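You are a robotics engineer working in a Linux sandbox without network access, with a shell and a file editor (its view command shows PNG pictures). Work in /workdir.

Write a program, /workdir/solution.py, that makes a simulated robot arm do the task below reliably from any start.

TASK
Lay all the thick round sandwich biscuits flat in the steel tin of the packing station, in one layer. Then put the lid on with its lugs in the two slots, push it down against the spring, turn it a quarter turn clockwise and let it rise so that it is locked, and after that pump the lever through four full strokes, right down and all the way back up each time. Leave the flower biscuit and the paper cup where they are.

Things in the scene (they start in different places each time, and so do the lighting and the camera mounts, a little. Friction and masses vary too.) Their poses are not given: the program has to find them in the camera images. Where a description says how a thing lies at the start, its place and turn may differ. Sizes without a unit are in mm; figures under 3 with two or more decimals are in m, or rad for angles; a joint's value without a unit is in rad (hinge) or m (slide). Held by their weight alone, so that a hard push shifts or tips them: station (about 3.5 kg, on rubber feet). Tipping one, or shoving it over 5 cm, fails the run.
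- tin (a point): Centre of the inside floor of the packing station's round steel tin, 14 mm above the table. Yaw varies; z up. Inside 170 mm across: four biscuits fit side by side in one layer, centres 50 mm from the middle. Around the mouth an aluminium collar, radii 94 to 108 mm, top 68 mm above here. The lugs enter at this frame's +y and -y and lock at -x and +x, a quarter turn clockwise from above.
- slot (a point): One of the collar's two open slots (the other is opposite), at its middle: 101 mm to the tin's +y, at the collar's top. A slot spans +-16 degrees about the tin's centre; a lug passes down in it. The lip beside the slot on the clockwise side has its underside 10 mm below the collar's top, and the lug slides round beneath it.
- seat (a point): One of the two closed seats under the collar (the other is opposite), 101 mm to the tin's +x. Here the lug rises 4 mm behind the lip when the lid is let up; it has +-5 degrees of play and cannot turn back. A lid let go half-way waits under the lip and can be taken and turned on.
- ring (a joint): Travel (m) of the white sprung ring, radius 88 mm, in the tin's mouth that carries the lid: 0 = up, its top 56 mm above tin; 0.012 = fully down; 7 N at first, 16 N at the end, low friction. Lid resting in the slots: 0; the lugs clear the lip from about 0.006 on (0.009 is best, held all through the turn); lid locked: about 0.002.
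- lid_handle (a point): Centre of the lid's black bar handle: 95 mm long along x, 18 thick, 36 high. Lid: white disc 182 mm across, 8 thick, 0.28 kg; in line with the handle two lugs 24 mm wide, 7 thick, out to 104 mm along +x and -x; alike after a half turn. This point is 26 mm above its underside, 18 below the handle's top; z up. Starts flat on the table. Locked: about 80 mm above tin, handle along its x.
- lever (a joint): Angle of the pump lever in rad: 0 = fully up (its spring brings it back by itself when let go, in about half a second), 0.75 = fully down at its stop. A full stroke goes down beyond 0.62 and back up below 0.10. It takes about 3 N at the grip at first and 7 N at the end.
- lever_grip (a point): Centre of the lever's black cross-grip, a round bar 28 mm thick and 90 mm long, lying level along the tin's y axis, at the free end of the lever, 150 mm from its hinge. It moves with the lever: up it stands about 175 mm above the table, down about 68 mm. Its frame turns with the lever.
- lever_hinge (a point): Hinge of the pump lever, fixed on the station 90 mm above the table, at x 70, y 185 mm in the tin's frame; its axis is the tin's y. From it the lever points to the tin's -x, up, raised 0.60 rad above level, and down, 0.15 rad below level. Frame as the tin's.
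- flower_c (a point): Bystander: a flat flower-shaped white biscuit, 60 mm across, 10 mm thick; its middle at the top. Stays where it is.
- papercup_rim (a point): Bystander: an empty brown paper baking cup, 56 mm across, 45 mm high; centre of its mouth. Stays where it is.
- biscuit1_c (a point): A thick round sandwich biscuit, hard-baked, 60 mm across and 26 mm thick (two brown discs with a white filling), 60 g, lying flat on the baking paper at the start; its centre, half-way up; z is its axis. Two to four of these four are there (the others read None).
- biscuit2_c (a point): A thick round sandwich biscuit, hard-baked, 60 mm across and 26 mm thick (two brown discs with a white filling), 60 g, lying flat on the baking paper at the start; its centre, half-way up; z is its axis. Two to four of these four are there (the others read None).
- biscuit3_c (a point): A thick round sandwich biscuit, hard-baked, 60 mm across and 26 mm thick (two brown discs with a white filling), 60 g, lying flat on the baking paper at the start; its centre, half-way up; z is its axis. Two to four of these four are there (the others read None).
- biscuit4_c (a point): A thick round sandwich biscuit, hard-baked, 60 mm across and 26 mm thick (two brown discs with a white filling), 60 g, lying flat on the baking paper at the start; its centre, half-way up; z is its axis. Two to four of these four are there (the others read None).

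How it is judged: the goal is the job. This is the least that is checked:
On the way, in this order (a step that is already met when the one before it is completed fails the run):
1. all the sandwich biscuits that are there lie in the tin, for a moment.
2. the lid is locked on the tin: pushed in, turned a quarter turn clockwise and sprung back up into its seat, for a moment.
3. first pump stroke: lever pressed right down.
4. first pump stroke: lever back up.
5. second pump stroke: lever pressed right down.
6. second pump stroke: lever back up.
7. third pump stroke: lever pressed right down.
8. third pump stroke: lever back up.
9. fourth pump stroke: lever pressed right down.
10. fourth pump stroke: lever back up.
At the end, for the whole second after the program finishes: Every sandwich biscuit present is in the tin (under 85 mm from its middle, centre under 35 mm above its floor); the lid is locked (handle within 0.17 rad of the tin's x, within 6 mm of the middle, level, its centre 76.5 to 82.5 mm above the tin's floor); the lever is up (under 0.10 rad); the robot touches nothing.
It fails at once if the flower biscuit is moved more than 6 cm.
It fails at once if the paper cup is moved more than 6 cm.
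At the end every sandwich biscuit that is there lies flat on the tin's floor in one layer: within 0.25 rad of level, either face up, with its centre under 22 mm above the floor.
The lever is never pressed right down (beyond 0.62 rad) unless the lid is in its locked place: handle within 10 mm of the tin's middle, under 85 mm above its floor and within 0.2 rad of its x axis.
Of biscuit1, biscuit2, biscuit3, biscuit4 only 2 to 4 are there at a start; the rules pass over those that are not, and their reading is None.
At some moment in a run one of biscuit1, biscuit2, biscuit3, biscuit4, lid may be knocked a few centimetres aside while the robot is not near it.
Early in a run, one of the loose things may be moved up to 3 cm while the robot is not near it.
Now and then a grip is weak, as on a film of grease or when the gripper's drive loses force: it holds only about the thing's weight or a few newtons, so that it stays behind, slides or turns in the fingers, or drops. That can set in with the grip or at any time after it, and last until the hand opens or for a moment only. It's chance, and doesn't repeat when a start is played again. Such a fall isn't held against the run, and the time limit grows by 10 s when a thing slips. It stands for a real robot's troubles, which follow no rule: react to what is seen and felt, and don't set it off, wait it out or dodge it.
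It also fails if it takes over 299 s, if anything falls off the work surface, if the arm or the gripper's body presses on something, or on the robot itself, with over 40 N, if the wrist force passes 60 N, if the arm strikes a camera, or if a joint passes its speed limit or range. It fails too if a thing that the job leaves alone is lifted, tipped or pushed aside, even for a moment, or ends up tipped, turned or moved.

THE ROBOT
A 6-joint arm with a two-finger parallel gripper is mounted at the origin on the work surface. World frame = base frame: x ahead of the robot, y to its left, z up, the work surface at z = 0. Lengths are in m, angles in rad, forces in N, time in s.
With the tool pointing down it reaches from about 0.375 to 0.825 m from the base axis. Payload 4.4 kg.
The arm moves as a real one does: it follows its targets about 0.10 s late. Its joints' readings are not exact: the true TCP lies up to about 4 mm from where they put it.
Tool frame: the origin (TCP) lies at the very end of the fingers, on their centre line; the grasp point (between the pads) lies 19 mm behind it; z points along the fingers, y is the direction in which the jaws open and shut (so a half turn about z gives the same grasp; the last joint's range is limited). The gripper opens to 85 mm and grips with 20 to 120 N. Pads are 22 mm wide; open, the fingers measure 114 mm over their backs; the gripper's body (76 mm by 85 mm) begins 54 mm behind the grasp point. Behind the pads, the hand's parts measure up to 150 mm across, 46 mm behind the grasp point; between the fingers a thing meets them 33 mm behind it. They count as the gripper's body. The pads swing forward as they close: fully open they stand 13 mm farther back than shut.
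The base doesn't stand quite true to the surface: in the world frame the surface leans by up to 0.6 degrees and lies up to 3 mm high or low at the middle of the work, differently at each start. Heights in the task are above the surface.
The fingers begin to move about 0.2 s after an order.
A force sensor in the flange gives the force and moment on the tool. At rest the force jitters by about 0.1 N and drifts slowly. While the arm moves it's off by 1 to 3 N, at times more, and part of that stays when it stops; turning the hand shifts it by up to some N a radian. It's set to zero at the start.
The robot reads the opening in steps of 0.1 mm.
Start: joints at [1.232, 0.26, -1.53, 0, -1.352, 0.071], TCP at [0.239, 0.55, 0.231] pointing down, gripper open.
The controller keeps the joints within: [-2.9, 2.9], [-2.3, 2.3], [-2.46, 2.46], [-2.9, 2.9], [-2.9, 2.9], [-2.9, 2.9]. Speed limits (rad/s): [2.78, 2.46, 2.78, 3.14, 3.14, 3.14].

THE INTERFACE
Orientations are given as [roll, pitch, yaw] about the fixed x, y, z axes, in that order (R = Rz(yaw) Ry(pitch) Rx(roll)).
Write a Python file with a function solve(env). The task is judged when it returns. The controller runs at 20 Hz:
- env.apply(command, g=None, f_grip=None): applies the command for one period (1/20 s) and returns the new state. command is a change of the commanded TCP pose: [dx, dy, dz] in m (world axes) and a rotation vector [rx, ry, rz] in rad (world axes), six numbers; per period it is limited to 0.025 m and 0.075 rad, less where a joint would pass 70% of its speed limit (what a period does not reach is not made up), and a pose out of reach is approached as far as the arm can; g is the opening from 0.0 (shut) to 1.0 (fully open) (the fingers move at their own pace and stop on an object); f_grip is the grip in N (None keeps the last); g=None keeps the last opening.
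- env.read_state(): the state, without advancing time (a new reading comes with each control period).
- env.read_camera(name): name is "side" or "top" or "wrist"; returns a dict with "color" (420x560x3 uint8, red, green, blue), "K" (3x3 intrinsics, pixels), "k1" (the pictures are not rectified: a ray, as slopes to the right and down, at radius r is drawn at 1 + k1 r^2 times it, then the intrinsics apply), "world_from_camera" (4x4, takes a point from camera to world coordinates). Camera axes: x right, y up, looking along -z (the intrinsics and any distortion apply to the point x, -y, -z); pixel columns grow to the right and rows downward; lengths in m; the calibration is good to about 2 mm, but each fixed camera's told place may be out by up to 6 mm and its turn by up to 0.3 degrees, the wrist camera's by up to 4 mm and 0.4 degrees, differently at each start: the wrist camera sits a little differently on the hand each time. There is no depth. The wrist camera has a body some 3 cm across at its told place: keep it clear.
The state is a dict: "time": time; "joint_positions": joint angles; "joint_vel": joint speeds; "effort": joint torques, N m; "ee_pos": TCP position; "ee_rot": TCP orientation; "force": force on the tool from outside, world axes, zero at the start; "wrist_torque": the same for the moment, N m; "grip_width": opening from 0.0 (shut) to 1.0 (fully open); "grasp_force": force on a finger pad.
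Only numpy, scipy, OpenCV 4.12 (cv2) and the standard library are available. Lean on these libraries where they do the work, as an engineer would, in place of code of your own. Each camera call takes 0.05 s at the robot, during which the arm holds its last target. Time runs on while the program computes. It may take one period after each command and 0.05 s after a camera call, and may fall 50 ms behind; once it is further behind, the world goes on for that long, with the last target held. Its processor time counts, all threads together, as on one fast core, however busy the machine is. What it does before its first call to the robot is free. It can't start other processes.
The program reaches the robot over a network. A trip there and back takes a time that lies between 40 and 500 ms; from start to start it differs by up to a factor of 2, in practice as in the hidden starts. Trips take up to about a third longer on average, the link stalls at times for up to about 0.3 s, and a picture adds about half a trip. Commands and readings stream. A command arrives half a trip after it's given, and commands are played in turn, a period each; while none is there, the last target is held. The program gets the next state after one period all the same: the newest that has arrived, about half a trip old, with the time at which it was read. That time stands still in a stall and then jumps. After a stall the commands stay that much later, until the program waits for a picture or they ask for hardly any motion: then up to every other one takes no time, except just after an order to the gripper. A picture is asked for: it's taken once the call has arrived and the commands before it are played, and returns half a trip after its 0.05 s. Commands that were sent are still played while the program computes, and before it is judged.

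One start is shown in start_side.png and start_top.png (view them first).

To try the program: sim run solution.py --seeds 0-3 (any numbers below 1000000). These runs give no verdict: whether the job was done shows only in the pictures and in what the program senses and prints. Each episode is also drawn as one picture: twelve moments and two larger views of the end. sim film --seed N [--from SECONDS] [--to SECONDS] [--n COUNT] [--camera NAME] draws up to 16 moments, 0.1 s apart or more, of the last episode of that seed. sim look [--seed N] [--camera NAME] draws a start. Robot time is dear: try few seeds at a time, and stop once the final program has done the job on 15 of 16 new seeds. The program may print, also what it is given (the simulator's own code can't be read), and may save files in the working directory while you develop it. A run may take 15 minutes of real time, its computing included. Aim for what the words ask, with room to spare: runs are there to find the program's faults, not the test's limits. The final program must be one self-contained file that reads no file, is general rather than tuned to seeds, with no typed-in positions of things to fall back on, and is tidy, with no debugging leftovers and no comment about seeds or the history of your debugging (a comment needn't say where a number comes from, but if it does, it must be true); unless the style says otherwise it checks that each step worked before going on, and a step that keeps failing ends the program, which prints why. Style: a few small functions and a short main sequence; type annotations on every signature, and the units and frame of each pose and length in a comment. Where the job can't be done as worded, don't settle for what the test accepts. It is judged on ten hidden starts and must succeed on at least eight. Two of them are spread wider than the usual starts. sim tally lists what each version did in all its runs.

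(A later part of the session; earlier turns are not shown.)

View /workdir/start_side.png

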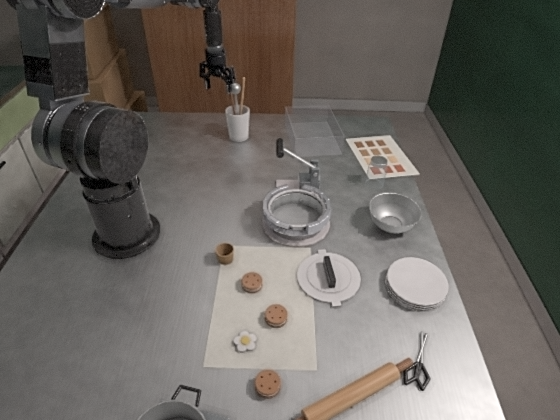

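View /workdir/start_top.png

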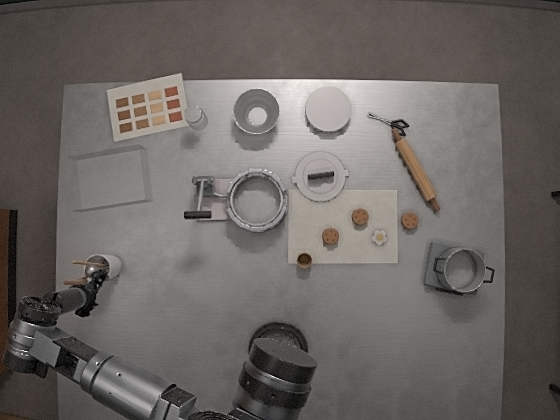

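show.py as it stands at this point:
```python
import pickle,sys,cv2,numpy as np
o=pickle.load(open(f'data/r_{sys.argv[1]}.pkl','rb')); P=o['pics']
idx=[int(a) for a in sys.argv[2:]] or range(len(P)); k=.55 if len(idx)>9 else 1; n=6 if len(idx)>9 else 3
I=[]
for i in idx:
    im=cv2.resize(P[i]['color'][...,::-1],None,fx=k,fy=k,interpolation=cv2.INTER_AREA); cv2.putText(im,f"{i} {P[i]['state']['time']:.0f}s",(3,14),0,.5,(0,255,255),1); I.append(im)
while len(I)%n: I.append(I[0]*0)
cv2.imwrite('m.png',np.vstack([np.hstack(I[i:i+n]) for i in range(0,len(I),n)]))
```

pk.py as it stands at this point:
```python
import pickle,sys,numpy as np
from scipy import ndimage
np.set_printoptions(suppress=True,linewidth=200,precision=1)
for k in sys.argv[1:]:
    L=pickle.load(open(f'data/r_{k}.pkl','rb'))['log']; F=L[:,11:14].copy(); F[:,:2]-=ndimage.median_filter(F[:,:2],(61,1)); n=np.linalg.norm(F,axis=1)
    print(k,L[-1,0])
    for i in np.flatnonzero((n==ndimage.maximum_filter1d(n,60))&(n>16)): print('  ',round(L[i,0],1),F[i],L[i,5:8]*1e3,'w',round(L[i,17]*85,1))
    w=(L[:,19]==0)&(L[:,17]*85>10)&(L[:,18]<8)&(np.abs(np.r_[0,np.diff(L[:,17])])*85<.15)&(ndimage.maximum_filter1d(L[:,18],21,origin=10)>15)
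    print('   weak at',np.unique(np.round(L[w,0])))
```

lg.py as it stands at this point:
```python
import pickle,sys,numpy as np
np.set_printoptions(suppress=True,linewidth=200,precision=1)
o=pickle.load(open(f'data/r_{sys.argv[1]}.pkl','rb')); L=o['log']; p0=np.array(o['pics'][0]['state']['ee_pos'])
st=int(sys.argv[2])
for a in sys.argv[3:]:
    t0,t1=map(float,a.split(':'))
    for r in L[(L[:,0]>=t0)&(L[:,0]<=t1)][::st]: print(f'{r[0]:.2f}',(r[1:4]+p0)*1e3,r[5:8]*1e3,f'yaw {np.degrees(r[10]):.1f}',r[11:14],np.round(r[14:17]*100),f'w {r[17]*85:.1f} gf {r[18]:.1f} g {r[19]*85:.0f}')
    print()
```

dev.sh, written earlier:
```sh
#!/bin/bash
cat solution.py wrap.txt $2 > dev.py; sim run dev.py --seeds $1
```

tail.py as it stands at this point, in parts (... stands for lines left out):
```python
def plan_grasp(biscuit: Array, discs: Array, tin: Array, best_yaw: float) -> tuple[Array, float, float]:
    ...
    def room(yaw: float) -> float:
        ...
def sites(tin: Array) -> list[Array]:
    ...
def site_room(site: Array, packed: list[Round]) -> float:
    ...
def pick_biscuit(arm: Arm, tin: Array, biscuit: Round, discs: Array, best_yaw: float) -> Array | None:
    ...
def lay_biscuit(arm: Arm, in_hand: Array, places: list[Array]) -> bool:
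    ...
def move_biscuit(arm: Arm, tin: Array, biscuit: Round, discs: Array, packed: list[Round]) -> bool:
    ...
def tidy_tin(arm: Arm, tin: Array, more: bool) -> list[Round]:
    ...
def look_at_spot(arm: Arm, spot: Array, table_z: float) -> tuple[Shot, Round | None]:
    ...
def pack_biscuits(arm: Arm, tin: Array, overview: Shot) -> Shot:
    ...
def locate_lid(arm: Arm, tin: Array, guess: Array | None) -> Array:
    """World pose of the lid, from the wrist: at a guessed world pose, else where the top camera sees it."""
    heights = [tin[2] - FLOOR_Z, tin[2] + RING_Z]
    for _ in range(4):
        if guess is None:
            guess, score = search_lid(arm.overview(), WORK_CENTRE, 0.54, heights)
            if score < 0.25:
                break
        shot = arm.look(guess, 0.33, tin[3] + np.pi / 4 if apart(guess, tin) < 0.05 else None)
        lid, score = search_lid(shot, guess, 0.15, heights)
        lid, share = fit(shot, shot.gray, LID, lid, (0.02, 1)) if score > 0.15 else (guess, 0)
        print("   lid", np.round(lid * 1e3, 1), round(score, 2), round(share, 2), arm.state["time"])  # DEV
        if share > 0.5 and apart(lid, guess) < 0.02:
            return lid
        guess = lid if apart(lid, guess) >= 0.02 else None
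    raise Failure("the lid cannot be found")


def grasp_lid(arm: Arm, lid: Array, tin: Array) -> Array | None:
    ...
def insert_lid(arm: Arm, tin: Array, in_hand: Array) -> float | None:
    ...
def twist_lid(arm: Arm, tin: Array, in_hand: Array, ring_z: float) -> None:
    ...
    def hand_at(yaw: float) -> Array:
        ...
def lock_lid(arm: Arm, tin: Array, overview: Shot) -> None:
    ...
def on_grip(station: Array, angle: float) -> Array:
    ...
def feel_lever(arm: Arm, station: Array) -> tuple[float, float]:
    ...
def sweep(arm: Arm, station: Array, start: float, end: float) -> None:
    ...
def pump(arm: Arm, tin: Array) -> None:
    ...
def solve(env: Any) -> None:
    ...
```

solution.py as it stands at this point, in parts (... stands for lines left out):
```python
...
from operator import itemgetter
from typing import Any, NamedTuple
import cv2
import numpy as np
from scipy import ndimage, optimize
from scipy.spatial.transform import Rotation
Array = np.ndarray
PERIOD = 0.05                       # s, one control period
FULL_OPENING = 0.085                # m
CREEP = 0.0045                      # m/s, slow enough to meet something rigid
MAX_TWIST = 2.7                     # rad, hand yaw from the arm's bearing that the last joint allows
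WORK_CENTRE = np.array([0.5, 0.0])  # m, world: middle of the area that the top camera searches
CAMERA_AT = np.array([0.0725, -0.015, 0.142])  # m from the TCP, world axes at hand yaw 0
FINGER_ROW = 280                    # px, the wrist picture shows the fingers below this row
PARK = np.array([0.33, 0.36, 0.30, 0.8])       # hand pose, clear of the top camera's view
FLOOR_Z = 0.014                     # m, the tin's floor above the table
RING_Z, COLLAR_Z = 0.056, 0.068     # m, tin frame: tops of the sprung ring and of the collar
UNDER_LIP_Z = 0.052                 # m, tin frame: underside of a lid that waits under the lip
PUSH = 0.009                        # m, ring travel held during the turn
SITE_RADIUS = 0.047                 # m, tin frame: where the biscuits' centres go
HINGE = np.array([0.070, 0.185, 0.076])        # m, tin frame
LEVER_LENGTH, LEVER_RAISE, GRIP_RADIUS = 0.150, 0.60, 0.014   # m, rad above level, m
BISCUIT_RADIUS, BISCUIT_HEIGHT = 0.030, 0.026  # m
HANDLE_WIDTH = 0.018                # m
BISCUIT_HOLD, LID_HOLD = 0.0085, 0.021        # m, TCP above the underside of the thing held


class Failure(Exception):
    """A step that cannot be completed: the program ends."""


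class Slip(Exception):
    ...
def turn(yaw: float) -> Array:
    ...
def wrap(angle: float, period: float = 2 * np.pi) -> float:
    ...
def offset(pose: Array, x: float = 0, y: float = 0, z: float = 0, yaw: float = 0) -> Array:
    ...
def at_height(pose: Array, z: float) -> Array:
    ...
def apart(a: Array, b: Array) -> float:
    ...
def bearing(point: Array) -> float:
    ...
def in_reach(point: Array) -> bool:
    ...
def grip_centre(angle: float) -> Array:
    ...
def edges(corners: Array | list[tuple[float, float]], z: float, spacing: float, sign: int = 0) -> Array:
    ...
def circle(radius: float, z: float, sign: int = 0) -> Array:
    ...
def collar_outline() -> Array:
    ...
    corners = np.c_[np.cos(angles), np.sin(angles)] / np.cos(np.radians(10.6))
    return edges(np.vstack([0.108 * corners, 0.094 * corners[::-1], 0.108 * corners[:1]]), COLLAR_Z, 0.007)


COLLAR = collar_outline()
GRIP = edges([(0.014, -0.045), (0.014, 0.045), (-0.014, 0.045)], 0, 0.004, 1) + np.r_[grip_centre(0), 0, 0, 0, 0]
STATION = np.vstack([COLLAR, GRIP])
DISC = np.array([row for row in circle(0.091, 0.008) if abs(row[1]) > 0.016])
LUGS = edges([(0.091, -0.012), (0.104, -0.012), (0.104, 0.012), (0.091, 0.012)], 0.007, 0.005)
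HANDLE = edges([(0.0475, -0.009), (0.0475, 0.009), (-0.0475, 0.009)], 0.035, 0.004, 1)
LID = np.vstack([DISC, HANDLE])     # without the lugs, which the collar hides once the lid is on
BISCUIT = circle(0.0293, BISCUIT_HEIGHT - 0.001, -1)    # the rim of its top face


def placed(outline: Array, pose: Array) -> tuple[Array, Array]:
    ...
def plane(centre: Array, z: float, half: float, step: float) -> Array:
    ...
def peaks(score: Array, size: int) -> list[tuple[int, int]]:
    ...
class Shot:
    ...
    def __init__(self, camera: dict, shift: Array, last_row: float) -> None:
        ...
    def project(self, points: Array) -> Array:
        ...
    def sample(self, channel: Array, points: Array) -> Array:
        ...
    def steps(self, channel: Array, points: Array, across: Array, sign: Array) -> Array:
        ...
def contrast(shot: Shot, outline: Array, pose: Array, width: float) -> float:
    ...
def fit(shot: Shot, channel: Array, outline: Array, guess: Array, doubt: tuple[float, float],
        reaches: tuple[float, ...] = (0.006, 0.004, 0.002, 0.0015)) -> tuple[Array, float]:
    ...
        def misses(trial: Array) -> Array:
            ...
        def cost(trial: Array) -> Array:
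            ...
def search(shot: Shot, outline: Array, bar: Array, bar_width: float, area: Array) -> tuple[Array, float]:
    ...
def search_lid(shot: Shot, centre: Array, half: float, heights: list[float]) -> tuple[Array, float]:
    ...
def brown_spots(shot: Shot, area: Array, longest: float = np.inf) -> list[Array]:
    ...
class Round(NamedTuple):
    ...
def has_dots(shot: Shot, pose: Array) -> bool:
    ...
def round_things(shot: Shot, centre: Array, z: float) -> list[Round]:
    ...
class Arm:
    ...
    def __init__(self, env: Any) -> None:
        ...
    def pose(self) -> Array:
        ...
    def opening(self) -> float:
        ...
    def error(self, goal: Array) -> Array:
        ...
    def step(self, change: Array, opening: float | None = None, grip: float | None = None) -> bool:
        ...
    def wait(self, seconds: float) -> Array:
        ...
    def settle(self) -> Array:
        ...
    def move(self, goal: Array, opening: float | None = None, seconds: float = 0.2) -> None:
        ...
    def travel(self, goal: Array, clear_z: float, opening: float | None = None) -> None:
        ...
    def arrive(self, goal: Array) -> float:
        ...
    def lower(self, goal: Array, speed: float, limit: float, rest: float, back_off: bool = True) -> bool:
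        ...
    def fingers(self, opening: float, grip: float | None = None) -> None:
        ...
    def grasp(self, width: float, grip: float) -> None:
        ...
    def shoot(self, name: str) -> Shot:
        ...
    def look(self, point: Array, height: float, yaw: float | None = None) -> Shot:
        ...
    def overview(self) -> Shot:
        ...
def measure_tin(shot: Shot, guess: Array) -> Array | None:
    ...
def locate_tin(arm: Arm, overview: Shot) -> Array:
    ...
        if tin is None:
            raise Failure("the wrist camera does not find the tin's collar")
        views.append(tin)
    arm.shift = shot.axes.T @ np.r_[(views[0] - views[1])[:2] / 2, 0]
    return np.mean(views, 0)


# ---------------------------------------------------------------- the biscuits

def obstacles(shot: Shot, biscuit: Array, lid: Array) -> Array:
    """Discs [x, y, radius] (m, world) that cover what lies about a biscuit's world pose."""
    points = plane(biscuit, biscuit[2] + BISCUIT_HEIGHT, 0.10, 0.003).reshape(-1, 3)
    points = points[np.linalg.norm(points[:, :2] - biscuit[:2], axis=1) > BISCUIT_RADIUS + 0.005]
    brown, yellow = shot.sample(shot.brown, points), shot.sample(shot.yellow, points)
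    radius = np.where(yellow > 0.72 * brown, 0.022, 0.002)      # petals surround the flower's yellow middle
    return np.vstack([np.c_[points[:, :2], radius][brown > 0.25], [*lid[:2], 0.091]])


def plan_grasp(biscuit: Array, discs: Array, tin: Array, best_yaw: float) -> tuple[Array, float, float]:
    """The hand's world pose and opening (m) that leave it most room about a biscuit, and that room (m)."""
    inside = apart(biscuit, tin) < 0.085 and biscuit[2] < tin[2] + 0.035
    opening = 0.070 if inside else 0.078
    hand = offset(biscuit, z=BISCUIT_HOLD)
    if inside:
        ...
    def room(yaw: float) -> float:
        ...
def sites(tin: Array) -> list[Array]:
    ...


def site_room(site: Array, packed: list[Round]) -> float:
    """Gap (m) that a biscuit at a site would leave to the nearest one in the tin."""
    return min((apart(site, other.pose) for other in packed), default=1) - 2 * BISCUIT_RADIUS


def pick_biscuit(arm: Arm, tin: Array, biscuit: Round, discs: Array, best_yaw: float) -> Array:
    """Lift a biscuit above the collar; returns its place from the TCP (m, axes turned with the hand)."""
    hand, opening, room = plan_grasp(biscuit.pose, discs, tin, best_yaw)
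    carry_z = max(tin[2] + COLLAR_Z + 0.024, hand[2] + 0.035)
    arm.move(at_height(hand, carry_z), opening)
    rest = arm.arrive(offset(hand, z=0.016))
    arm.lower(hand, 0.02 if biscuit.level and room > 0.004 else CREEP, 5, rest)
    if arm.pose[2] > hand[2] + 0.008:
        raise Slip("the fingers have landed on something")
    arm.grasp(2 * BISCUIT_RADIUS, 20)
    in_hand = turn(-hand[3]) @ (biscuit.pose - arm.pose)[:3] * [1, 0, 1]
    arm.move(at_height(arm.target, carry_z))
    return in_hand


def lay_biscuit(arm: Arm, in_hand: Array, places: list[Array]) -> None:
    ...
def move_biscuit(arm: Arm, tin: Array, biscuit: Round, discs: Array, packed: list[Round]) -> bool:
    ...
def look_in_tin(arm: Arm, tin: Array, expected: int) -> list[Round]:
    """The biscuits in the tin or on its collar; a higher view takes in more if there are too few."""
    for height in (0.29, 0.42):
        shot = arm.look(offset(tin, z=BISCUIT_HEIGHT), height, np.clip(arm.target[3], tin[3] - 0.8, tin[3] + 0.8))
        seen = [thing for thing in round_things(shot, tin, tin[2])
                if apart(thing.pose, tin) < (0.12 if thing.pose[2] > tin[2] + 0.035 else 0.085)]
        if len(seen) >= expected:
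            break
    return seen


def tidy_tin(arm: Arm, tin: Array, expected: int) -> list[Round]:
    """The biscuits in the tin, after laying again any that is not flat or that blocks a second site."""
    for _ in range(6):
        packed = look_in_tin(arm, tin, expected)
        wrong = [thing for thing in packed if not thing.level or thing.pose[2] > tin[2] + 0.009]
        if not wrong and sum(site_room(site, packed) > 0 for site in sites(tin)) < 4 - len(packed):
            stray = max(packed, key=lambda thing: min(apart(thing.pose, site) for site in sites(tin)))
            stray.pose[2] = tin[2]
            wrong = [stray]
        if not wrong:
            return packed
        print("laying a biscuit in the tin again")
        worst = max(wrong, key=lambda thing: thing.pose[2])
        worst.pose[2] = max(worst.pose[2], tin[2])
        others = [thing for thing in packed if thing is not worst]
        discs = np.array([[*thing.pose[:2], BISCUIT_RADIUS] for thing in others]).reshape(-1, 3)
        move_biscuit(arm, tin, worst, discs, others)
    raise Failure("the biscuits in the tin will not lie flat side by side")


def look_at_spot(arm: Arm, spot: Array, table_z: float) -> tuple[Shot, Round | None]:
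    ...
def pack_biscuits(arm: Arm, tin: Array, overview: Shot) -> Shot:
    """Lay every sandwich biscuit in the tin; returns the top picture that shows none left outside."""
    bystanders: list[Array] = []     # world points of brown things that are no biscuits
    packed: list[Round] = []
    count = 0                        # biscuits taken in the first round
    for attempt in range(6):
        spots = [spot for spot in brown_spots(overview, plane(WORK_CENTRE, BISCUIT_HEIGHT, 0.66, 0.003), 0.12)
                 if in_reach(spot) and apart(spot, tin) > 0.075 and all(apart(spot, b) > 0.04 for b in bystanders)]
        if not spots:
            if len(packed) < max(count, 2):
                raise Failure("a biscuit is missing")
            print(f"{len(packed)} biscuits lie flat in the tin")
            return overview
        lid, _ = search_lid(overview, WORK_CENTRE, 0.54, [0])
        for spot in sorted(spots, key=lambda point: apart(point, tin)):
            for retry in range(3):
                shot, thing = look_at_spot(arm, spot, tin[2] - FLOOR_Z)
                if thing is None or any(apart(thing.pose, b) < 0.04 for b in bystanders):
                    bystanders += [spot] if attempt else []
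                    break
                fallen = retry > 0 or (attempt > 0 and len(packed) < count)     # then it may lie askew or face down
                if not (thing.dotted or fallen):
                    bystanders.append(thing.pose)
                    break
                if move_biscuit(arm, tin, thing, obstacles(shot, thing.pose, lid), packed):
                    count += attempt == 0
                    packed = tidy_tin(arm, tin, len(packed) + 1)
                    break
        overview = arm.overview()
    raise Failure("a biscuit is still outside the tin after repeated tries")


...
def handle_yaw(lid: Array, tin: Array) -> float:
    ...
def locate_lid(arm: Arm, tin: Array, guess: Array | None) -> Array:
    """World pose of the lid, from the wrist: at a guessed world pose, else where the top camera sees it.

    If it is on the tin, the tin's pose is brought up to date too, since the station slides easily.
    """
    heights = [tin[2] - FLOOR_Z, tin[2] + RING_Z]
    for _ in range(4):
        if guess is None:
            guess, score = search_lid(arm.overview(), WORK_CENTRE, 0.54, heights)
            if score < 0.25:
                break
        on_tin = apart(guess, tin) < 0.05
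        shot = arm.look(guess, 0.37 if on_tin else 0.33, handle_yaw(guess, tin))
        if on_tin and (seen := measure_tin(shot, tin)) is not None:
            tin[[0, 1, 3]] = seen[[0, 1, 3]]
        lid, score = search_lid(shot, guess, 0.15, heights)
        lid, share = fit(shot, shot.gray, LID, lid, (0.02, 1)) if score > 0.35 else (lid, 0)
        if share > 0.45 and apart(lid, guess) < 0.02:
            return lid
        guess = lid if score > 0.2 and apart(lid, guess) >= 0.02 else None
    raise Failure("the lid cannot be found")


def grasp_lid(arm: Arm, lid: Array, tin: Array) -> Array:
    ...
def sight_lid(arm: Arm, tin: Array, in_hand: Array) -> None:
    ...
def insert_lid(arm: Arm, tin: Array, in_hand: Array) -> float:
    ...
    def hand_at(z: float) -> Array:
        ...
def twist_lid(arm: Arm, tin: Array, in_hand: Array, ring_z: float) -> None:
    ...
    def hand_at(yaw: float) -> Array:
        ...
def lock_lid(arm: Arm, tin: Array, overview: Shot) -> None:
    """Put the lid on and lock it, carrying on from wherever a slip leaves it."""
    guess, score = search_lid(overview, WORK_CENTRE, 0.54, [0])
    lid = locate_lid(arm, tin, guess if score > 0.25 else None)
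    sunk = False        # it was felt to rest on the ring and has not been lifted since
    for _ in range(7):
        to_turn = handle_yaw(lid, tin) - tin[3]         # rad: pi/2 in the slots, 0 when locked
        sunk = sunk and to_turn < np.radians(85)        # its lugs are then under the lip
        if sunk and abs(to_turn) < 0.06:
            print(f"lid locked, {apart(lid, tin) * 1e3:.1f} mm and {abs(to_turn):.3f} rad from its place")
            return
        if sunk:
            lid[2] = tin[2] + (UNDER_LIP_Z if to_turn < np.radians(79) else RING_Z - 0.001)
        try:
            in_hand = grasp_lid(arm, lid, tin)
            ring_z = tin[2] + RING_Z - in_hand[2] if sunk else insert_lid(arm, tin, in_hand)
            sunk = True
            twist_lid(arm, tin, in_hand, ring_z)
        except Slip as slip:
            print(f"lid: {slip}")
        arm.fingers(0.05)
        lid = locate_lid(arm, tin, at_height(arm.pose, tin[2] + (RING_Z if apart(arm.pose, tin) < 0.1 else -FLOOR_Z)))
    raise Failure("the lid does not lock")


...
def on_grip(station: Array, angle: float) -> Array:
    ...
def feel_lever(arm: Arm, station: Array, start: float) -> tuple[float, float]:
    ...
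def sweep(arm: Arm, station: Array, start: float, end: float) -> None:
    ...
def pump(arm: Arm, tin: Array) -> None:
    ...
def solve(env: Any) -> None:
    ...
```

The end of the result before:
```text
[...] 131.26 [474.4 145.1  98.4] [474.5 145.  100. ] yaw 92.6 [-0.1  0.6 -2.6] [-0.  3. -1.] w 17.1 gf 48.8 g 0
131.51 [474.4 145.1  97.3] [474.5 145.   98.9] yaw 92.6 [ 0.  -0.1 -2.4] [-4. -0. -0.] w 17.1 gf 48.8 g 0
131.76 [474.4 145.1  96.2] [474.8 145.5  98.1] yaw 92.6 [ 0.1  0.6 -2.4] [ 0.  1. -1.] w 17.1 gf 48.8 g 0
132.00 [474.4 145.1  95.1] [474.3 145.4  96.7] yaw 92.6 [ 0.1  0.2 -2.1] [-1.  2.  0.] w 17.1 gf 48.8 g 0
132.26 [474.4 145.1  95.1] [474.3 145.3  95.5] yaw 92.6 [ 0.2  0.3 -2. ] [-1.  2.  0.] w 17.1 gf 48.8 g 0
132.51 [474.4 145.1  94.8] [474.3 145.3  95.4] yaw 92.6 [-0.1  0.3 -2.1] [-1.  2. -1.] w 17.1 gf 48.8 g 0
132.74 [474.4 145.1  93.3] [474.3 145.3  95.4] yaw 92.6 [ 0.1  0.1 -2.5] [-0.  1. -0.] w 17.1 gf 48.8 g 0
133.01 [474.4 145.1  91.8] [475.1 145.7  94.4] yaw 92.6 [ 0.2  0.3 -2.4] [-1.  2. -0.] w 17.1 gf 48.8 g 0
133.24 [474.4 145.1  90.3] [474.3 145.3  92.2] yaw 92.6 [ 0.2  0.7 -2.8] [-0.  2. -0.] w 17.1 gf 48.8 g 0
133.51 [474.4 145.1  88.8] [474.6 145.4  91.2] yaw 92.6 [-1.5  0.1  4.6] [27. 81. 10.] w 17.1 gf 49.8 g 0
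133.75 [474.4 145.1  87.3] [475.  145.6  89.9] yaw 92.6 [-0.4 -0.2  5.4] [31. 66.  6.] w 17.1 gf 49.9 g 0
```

```bash
cd /workdir && python3 - <<'E'
import cv2,numpy as np
im=cv2.imread('pics/part_11_207.png')
cv2.imwrite('m2.png',np.hstack([cv2.resize(im[i*450+185:i*450+275,j*600+170:j*600+310],None,fx=3,fy=3,interpolation=cv2.INTER_CUBIC) for i in (0,1) for j in (0,1)]))
g=cv2.resize(im,None,fx=4,fy=4,interpolation=cv2.INTER_CUBIC)
t=g[4*203:4*228,4*183:4*212]
for i in (0,1):
  for j in (0,1):
    r=cv2.matchTemplate(g[4*(i*450+193):4*(i*450+238),4*(j*600+173):4*(j*600+222)],t,cv2.TM_CCOEFF_NORMED); _,v,_,p=cv2.minMaxLoc(r); print(v,(np.array(p)-40)/4)
E
./dev.sh 207
```

View /workdir/m2.png

```text
0.9999991059303284 [0. 0.]
0.9058657288551331 [0.25 1.25]
0.9248048663139343 [0.25 1.5 ]
0.9211059212684631 [1.   2.75]
seed 207: ran (217.89 s, 2.36 s of it while the program computed)
  peaks (forces smoothed over 0.04 s; joint_speed as a share of its limit): {'wrist_N': 21.93, 'joint_speed': 0.58}
  printed:
    laying a biscuit in the tin again
    that place is taken
    that place is taken
    laying a biscuit in the tin again
    3 biscuits lie flat in the tin
    lid locked, 1.2 mm and 0.010 rad from its place
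    four strokes pumped, the lever is up
    rec 8767
seed 207 drawn, picture: /workdir/pics/film_45_207.png
1 run
```

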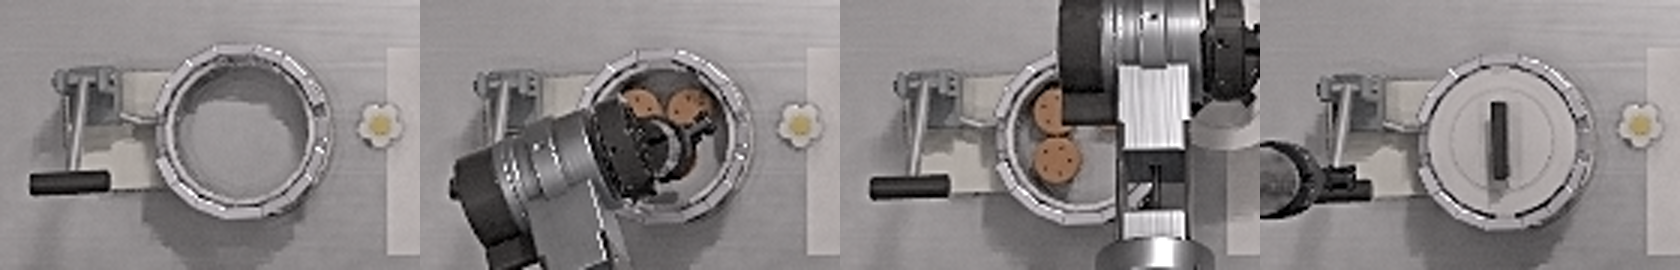

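```bash
cd /workdir && python3 show.py 8767; python3 pk.py 8767; python3 lg.py 8767 5 84:101
```

View /workdir/m.png

```text
8767 216.4417
   20.2 [ 0.2  0.4 17.1] [ 549.5 -140.3    4.4] w 59.1
   44.0 [-0.4  0.  22.3] [ 392.3 -156.7    6.4] w 59.1
   69.2 [ 0.1  0.6 16.3] [ 485.5 -268.1    7. ] w 58.9
   89.3 [-0.7  0.1 16.2] [428.6 138.3  21.5] w 58.9
   151.4 [-0.5  0.  16.9] [ 643.4 -313.7   18.4] w 17.1
   weak at [125. 126.]
84.02 [444.2 169.4 158. ] [448.5 181.3 179.5] yaw -37.9 [-2.1 -0.8  0.7] [0. 6. 5.] w 70.0 gf 0.0 g 70
84.27 [435.  151.4 127. ] [440.2 166.7 152.4] yaw -23.0 [-3.  -0.6  0.2] [-2.  6.  5.] w 70.0 gf 0.0 g 70
84.51 [429.1 140.1 107.4] [430.1 148.9 122.6] yaw -5.3 [-2.6 -0.9 -1. ] [-2.  5.  5.] w 70.0 gf 0.0 g 70
84.76 [428.3 138.4 104.1] [424.1 137.8 104.7] yaw 5.8 [-1.9 -1.2  0.1] [-2.  4.  3.] w 70.0 gf 0.0 g 70
85.00 [428.3 138.4  74.4] [426.5 137.9 102.7] yaw 7.5 [-3.1 -2.1  0.3] [-5.  7.  4.] w 70.0 gf 0.0 g 70
85.27 [428.3 138.4  53. ] [431.5 140.   76.5] yaw 7.6 [-2.4 -1.1  0.8] [-3.  4.  5.] w 70.0 gf 0.0 g 70
85.52 [428.3 138.4  51.8] [424.5 137.   48.8] yaw 7.6 [-1.8 -1.7 -0.4] [-3.  6.  3.] w 70.0 gf 0.0 g 70
85.77 [428.3 138.4  46.9] [428.1 138.5  51.9] yaw 7.6 [-1.6 -1.6  0.2] [-4.  4.  4.] w 70.0 gf 0.0 g 70
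86.01 [428.3 138.4  40.7] [431.4 140.   51.2] yaw 7.6 [-2.2 -1.9 -0. ] [-4.  6.  4.] w 70.0 gf 0.0 g 70
86.27 [428.3 138.4  37.3] [428.7 138.8  41. ] yaw 7.6 [-1.6 -2.1  0.1] [-3.  5.  4.] w 70.0 gf 0.0 g 70
86.52 [428.3 138.4  37. ] [427.9 138.4  37. ] yaw 7.6 [-2.1 -1.5  0.5] [-3.  6.  5.] w 70.0 gf 0.0 g 70
86.77 [428.3 138.4  37. ] [428.1 138.5  37.1] yaw 7.6 [-1.7 -1.8  0.5] [-3.  5.  4.] w 70.0 gf 0.0 g 70
87.01 [428.3 138.4  33. ] [428.1 138.5  37.1] yaw 7.6 [-1.8 -1.6  0.4] [-3.  5.  4.] w 70.0 gf 0.0 g 70
87.26 [428.3 138.4  28. ] [430.  139.4  35.3] yaw 7.6 [-1.6 -1.6  0.6] [-3.  5.  4.] w 70.0 gf 0.0 g 70
87.52 [428.3 138.4  23.9] [427.9 138.4  27.7] yaw 7.6 [-1.8 -2.   0.7] [-3.  5.  4.] w 70.0 gf 0.0 g 70
87.77 [428.3 138.4  21.6] [428.2 138.6  24.1] yaw 7.6 [-1.9 -2.   0.5] [-3.  5.  5.] w 70.0 gf 0.0 g 70
88.02 [428.3 138.4  21. ] [428.4 138.7  22.1] yaw 7.6 [-1.7 -1.5  0.4] [-4.  5.  5.] w 70.0 gf 0.0 g 70
88.26 [428.3 138.4  21. ] [428.5 138.3  21.5] yaw 7.7 [-1.9 -1.7  0.7] [-3.  6.  5.] w 70.0 gf 0.0 g 70
88.51 [428.3 138.4  21. ] [428.5 138.3  21.5] yaw 7.7 [-1.9 -1.6  0.5] [-3.  5.  5.] w 70.0 gf 0.0 g 0
88.75 [428.3 138.4  21. ] [428.5 138.3  21.5] yaw 7.7 [-5.3 -2.3 15.7] [-7. 66.  6.] w 58.9 gf 19.8 g 0
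89.01 [428.3 138.4  21. ] [428.5 138.3  21.5] yaw 7.7 [-2.4 -1.7 15.8] [ 4. 24.  6.] w 58.9 gf 18.9 g 0
89.27 [428.3 138.4  33. ] [428.5 138.3  21.5] yaw 7.7 [-2.3 -1.8 15.9] [ 4. 24.  7.] w 58.9 gf 18.9 g 0
89.52 [428.3 138.4  83.9] [424.  136.4  27.6] yaw 7.7 [ 8.1 -1.2 -3.4] [  15. -192.    2.] w 58.8 gf 22.7 g 0
89.76 [428.3 138.4 104.5] [422.1 135.6  76.6] yaw 7.7 [-2.5 -1.6 -0.8] [-3.  4.  4.] w 58.8 gf 22.2 g 0
90.01 [429.4 140.6 104.5] [428.7 138.4 105.2] yaw 7.7 [-1.7 -1.8  0.3] [-3.  3.  5.] w 58.8 gf 22.3 g 0
90.26 [434.3 150.  104.5] [428.1 139.8 102.8] yaw 3.7 [-1.4 -2.9 -0.7] [-4.  5.  5.] w 58.8 gf 22.3 g 0
90.52 [440.9 162.6 104.5] [433.5 149.9 103.2] yaw -11.1 [-1.2 -2.  -0.5] [-4.  7.  5.] w 58.8 gf 22.2 g 0
90.76 [445.1 170.7 104.5] [440.1 162.3 102.7] yaw -29.0 [-3.6 -1.9  0.2] [-3.  8.  7.] w 58.8 gf 22.2 g 0
91.01 [445.7 171.8 104. ] [443.9 170.1 102.2] yaw -40.4 [-4.  -1.3 -1. ] [-1.  8.  6.] w 58.8 gf 22.2 g 0
91.26 [445.7 171.8  75.3] [444.6 171.2 102.5] yaw -42.3 [-4.1 -1.5 -0.3] [-2.  8.  7.] w 58.8 gf 22.2 g 0
91.52 [445.7 171.8  67.4] [450.6 174.2  80. ] yaw -42.3 [-4.2 -0.7 -0.5] [1. 5. 6.] w 58.8 gf 22.2 g 0
91.77 [445.7 171.8  64.8] [442.2 170.   62.1] yaw -42.3 [-3.9 -1.3 -0.7] [-0.  6.  6.] w 58.8 gf 22.2 g 0
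92.02 [445.7 171.8  58.9] [446.5 172.2  65.8] yaw -42.3 [-3.4 -1.5 -0.1] [-3.  9.  6.] w 58.8 gf 22.2 g 0
92.26 [445.7 171.8  53.4] [449.  173.4  63.6] yaw -42.3 [-3.4 -1.1  0.1] [-2.  8.  6.] w 58.8 gf 22.2 g 0
92.51 [445.7 171.8  51.6] [445.5 171.7  53.3] yaw -42.3 [-3.6 -1.  -0.2] [-2.  9.  7.] w 58.8 gf 22.2 g 0
92.77 [445.7 171.8  51.5] [445.7 171.8  51.6] yaw -42.3 [-3.6 -1.2  0.1] [-1.  9.  7.] w 58.8 gf 22.2 g 0
93.02 [445.7 171.8  51.3] [445.7 171.8  51.6] yaw -42.3 [-3.7 -1.   0.5] [-1.  9.  7.] w 58.8 gf 22.2 g 0
93.26 [445.7 171.8  50.2] [445.7 171.8  51.6] yaw -42.3 [-3.7 -1.4  0.5] [-3.  7.  7.] w 58.8 gf 22.2 g 0
93.51 [445.7 171.8  49.1] [446.5 172.6  51.5] yaw -42.4 [-3.4 -1.2  0.2] [-2.  7.  7.] w 58.8 gf 22.2 g 0
93.77 [445.7 171.8  47.9] [446.1 172.4  50.6] yaw -42.4 [-3.8 -1.1  0. ] [-2.  8.  6.] w 58.8 gf 22.2 g 0
94.01 [445.7 171.8  46.8] [445.7 172.2  48.5] yaw -42.4 [-3.1 -0.5  0.1] [-1.  9.  6.] w 58.8 gf 22.2 g 0
94.27 [445.7 171.8  45.9] [445.7 172.2  47.2] yaw -42.4 [-3.8 -1.4  1. ] [-1. 12.  6.] w 58.8 gf 22.3 g 0
94.52 [445.7 171.8  44.8] [446.2 172.4  46.7] yaw -42.4 [-4.1 -1.   3.7] [ 3. 13.  7.] w 58.8 gf 22.6 g 0
94.77 [445.7 171.8  57.5] [446.3 172.5  45.9] yaw -42.4 [-4.4 -0.5  8.2] [12.  5.  8.] w 58.8 gf 23.0 g 0
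95.01 [445.7 171.8  97.5] [440.2 169.5  52.2] yaw -42.4 [-3.  -0.6 -2.2] [-1.  6.  6.] w 58.8 gf 22.2 g 0
95.27 [445.7 171.8 104.5] [442.7 170.8  96.6] yaw -42.3 [-5.1 -1.6  0.1] [-3.  9.  6.] w 58.8 gf 22.2 g 0
95.52 [445.8 170.1 104.5] [446.3 173.  106.9] yaw -42.3 [-3.9 -1.1 -0.6] [-3.  9.  6.] w 58.8 gf 22.2 g 0
95.76 [446.1 164.7 104.5] [444.8 172.2 103.9] yaw -38.7 [-2.2 -1.3  0. ] [-0.  7.  6.] w 58.8 gf 22.2 g 0
96.01 [446.5 155.5 104.5] [446.3 168.1 103.9] yaw -29.4 [-3.2 -0.9 -0.9] [-2.  7.  6.] w 58.8 gf 22.2 g 0
96.27 [447.  144.1 104.5] [448.6 159.1 104.5] yaw -13.7 [-1.9 -0.5 -0.5] [-1.  6.  5.] w 58.8 gf 22.2 g 0
96.52 [447.5 132.7 104.5] [448.9 147.6 104.6] yaw 4.4 [-2.4 -1.5 -1.2] [-3.  5.  4.] w 58.8 gf 22.2 g 0
96.76 [448.  123.5 104.5] [449.5 136.7 104.7] yaw 22.0 [-1.4 -1.2  1. ] [-2.  3.  2.] w 58.8 gf 22.2 g 0
97.02 [448.2 118.1 104.5] [449.9 127.2 104.7] yaw 37.0 [-1.2 -0.8  0.2] [-2.  3.  2.] w 58.8 gf 22.2 g 0
97.26 [448.3 116.4 104.5] [450.2 122.1 104.7] yaw 45.1 [-0.9 -0.9 -0.3] [-2.  2.  1.] w 58.8 gf 22.2 g 0
97.49 [448.3 116.4  96.7] [449.1 119.1 104.3] yaw 47.6 [-0.5 -1.2 -0.8] [-1.  2.  1.] w 58.8 gf 22.2 g 0
97.77 [448.3 116.4  68. ] [447.2 116.7 103.4] yaw 47.7 [-0.8 -1.1 -0.8] [-1.  2.  1.] w 58.8 gf 22.2 g 0
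98.01 [448.3 116.4  66.9] [452.2 118.3  87.3] yaw 47.7 [ 1.1 -0.8  0.7] [-0.  0.  1.] w 58.8 gf 22.2 g 0
98.26 [448.3 116.4  62.7] [443.  114.8  60.9] yaw 47.6 [-0.5 -0.8 -0.1] [-3.  2.  2.] w 58.8 gf 22.2 g 0
98.52 [448.3 116.4  56.4] [447.5 116.4  64.1] yaw 47.6 [-0.7 -1.3  0.1] [-1.  2.  3.] w 58.8 gf 22.2 g 0
98.77 [448.3 116.4  52.2] [451.4 117.9  63. ] yaw 47.6 [-0.9 -1.6  0.2] [-2.  3.  2.] w 58.8 gf 22.2 g 0
99.02 [448.3 116.4  51.5] [449. 117.  54.] yaw 47.6 [-0.1 -0.3 -0.8] [-2.  3.  1.] w 58.8 gf 22.2 g 0
99.26 [448.3 116.4  51.5] [447.8 116.5  51.3] yaw 47.6 [-0.7 -0.8 -0.1] [-1.  3.  1.] w 58.8 gf 22.2 g 0
99.52 [448.3 116.4  50.9] [448.  116.2  51.4] yaw 47.7 [-0.7 -1.   0.1] [-1.  3.  2.] w 58.8 gf 22.2 g 0
99.77 [448.3 116.4  49.7] [448.7 116.5  51.4] yaw 47.7 [-0.9 -0.9 -0.4] [-1.  2.  2.] w 58.8 gf 22.2 g 0
100.02 [448.3 116.4  48.6] [449.5 116.7  51.4] yaw 47.7 [-1.2 -1.3 -0.3] [-2.  4.  2.] w 58.8 gf 22.2 g 0
100.25 [448.3 116.4  47.5] [449.4 116.7  50.5] yaw 47.7 [-0.7 -1.1  0.6] [-1.  3.  2.] w 58.8 gf 22.2 g 0
100.52 [448.3 116.4  46.4] [448.1 116.2  47.6] yaw 47.7 [-0.5 -1.2  1.5] [-8.  2.  1.] w 58.8 gf 22.4 g 0
100.77 [448.3 116.4  53.7] [448.5 116.4  47. ] yaw 47.7 [-1.8 -1.6  6.3] [-18.   8.  -1.] w 58.8 gf 22.8 g 0
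```

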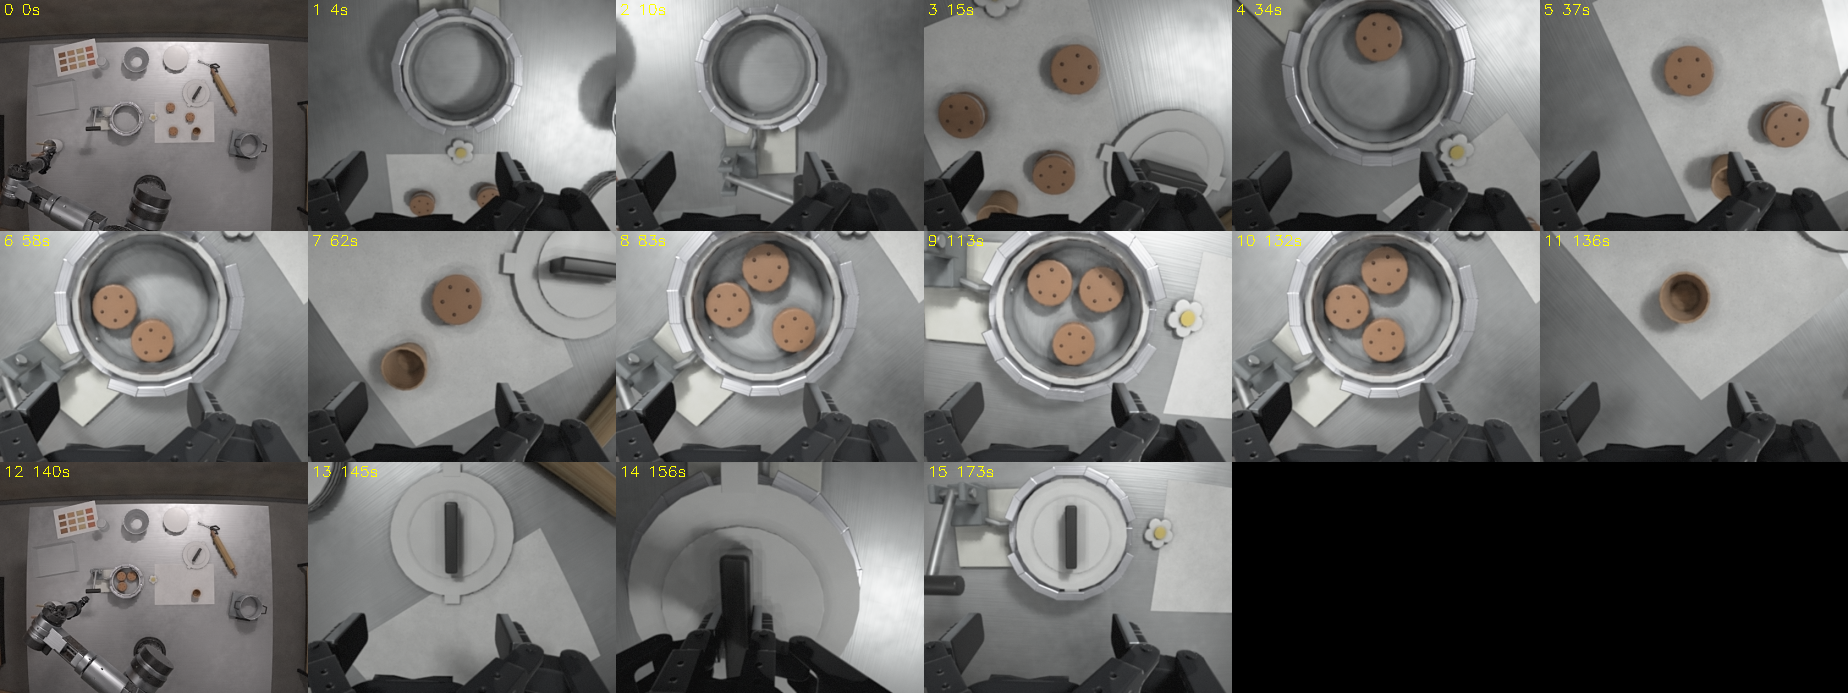

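```bash
cd /workdir && cp solution.py v22.py && python3 - <<'E'
s=open('solution.py').read()
for a,b in [
("HANDLE_WIDTH = 0.018                # m\n","LID_RADIUS, LUG_RADIUS, HANDLE_WIDTH = 0.091, 0.104, 0.018     # m\n"),
("circle(0.091, 0.008)","circle(LID_RADIUS, 0.008)"),
('''# ---------------------------------------------------------------- the biscuits

def obstacles(shot: Shot, biscuit: Array, lid: Array) -> Array:
    """Discs [x, y, radius] (m, world) that cover what lies about a biscuit's world pose."""
    points = plane(biscuit, biscuit[2] + BISCUIT_HEIGHT, 0.10, 0.003).reshape(-1, 3)
    points = points[np.linalg.norm(points[:, :2] - biscuit[:2], axis=1) > BISCUIT_RADIUS + 0.005]
    brown, yellow = shot.sample(shot.brown, points), shot.sample(shot.yellow, points)
    radius = np.where(yellow > 0.72 * brown, 0.022, 0.002)      # petals surround the flower's yellow middle
    return np.vstack([np.c_[points[:, :2], radius][brown > 0.25], [*lid[:2], 0.091]])

''','''def update_tin(shot: Shot, tin: Array, least: float) -> None:
    """The station slides easily: correct the tin's world pose if a wrist picture shows it over `least` (m) away."""
    seen = measure_tin(shot, tin)
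    if seen is not None and apart(seen, tin) > least:
        tin[[0, 1, 3]] = seen[[0, 1, 3]]


# ---------------------------------------------------------------- keeping clear of neighbours

def obstacles(shot: Shot, thing: Array, radius: float) -> Array:
    """Discs [x, y, radius] (m, world) on the biscuits, cup and flower about a thing (world pose, radius in m)."""
    points = plane(thing, thing[2] + BISCUIT_HEIGHT, radius + 0.07, 0.003).reshape(-1, 3)
    points = points[np.linalg.norm(points[:, :2] - thing[:2], axis=1) > radius + 0.005]
    brown, yellow = shot.sample(shot.brown, points), shot.sample(shot.yellow, points)
    radii = np.where(yellow > 0.72 * brown, 0.022, 0.002)       # petals surround the flower's yellow middle
    return np.c_[points[:, :2], radii][brown > 0.25]


def ease_out(arm: Arm, thing: Array, radius: float, discs: Array, tin: Array) -> None:
    """If the held thing (world pose, radius in m) lies close to a disc or the tin's wall, draw it away and up slowly.

    A quick lift bows sideways by some mm, and the cup's rim overhangs whatever touches its foot.
    """
    enough = 0.015      # m of clearance

    def room(shift: Array) -> float:
        gaps = np.linalg.norm((thing + shift)[:2] - discs[:, :2], axis=1) - discs[:, 2]
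        wall = max(0.085 - apart(thing + shift, tin), apart(thing + shift, tin) - 0.110)
        return min(gaps.min(initial=wall) - radius, enough)

    if room(np.zeros(4)) < enough:
        shifts = [np.r_[x, y, 0.005, 0] for x, y, _ in plane(np.zeros(2), 0, enough, 0.003).reshape(-1, 3)]
        best = max(shifts, key=lambda shift: room(shift) - 0.3 * np.hypot(*shift[:2]))
        arm.move(arm.target + best, seconds=1.0)
        arm.move(offset(arm.target, z=0.045), seconds=1.6)


# ---------------------------------------------------------------- the biscuits
'''),
("    carry_z = max(tin[2] + COLLAR_Z + 0.024, hand[2] + 0.035)\n","    carry_z = max(tin[2] + COLLAR_Z + 0.024, hand[2] + 0.05)\n"),
('''[1, 0, 1]
    arm.move(at_height(arm.target, carry_z))
''','''[1, 0, 1]
    ease_out(arm, offset(arm.pose, *in_hand), BISCUIT_RADIUS, discs, tin)
    arm.move(at_height(arm.target, carry_z))
'''),
('''tin[3] - 0.8, tin[3] + 0.8))
''','''tin[3] - 0.8, tin[3] + 0.8))
        update_tin(shot, tin, 0.003)
'''),
('''def tidy_tin(arm: Arm, tin: Array, expected: int) -> list[Round]:
    """The biscuits in the tin, after laying again any that is not flat or that blocks a second site."""''',
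'''def tidy_tin(arm: Arm, tin: Array, expected: int, free_a_site: bool = False) -> list[Round]:
    """The biscuits in the tin, after laying again any that is not flat or, if asked, that blocks the last site."""'''),
("        if not wrong and sum(site_room(site, packed) > 0 for site in sites(tin)) < 4 - len(packed):","        if not wrong and free_a_site and crowded(tin, packed):"),
('''def pick_biscuit(''','''def crowded(tin: Array, packed: list[Round]) -> bool:
    """Whether the biscuits in the tin (a world pose) leave no site free."""
    return all(site_room(site, packed) <= 0 for site in sites(tin))


def pick_biscuit('''),
('''                if move_biscuit(arm, tin, thing, obstacles(shot, thing.pose, lid), packed):
''','''                discs = np.vstack([obstacles(shot, thing.pose, BISCUIT_RADIUS), [*lid[:2], LID_RADIUS]])
                if crowded(tin, packed):
                    packed = tidy_tin(arm, tin, len(packed), free_a_site=True)
                elif move_biscuit(arm, tin, thing, discs, packed):
'''),
('''    """World pose of the lid, from the wrist: at a guessed world pose, else where the top camera sees it.

    If it is on the tin, the tin's pose is brought up to date too, since the station slides easily.
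    """''','''    """World pose of the lid, from the wrist: at a guessed world pose, else where the top camera sees it."""'''),
('''        if on_tin and (seen := measure_tin(shot, tin)) is not None:
            tin[[0, 1, 3]] = seen[[0, 1, 3]]
''','''        if on_tin:
            update_tin(shot, tin, 0)
'''),
('''            ring_z = tin[2] + RING_Z - in_hand[2] if sunk''','''            if apart(lid, tin) > 0.15:
                ease_out(arm, lid, LUG_RADIUS, obstacles(overview, lid, LID_RADIUS), tin)
            ring_z = tin[2] + RING_Z - in_hand[2] if sunk'''),
]:
    assert s.count(a)==1,a
    s=s.replace(a,b)
open('solution.py','w').write(s)
E
awk 'length>120' solution.py
cat > t9.py <<'E'
import pickle,glob,os,time,numpy as np,solution as S
np.set_printoptions(suppress=True,precision=1,linewidth=200)
for f in sorted(glob.glob('data/r_*.pkl'),key=os.path.getmtime)[-14:]:
    P=pickle.load(open(f,'rb'))['pics']
    ov=S.Shot(P[0],np.zeros(3),np.inf); bar=np.r_[S.grip_centre(0),np.pi/2]
    tin,_=S.search(ov,S.STATION,bar,.028,S.plane(S.WORK_CENTRE,S.FLOOR_Z+bar[2],.54,.003)); v=[]
    for p in P[1:3]:
        sh=S.Shot(p,np.zeros(3),S.FINGER_ROW); tin=S.measure_tin(sh,tin); v.append(tin)
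    shift=sh.axes.T@np.r_[(v[0]-v[1])[:2]/2,0]; tin=np.mean(v,0); out=[]
    for p in P[3:]:
        if p['name']!='wrist': continue
        sh=S.Shot(p,shift,S.FINGER_ROW)
        if S.apart(sh.eye,tin)<.04 and abs(sh.eye[2]-tin[2]-.316)<.012:
            t=time.process_time(); m=S.measure_tin(sh,tin); t=time.process_time()-t
            out.append(None if m is None else np.r_[(m-tin)[:2]*1e3,np.degrees((m-tin)[3])])
    print(f[5:],*out,round(t,2))
E
python3 t9.py
```

```text
Traceback (most recent call last):
  File "/workdir/t9.py", line 16, in <module>
    print(f[5:],*out,round(t,2))
                           ^
NameError: name 't' is not defined
```

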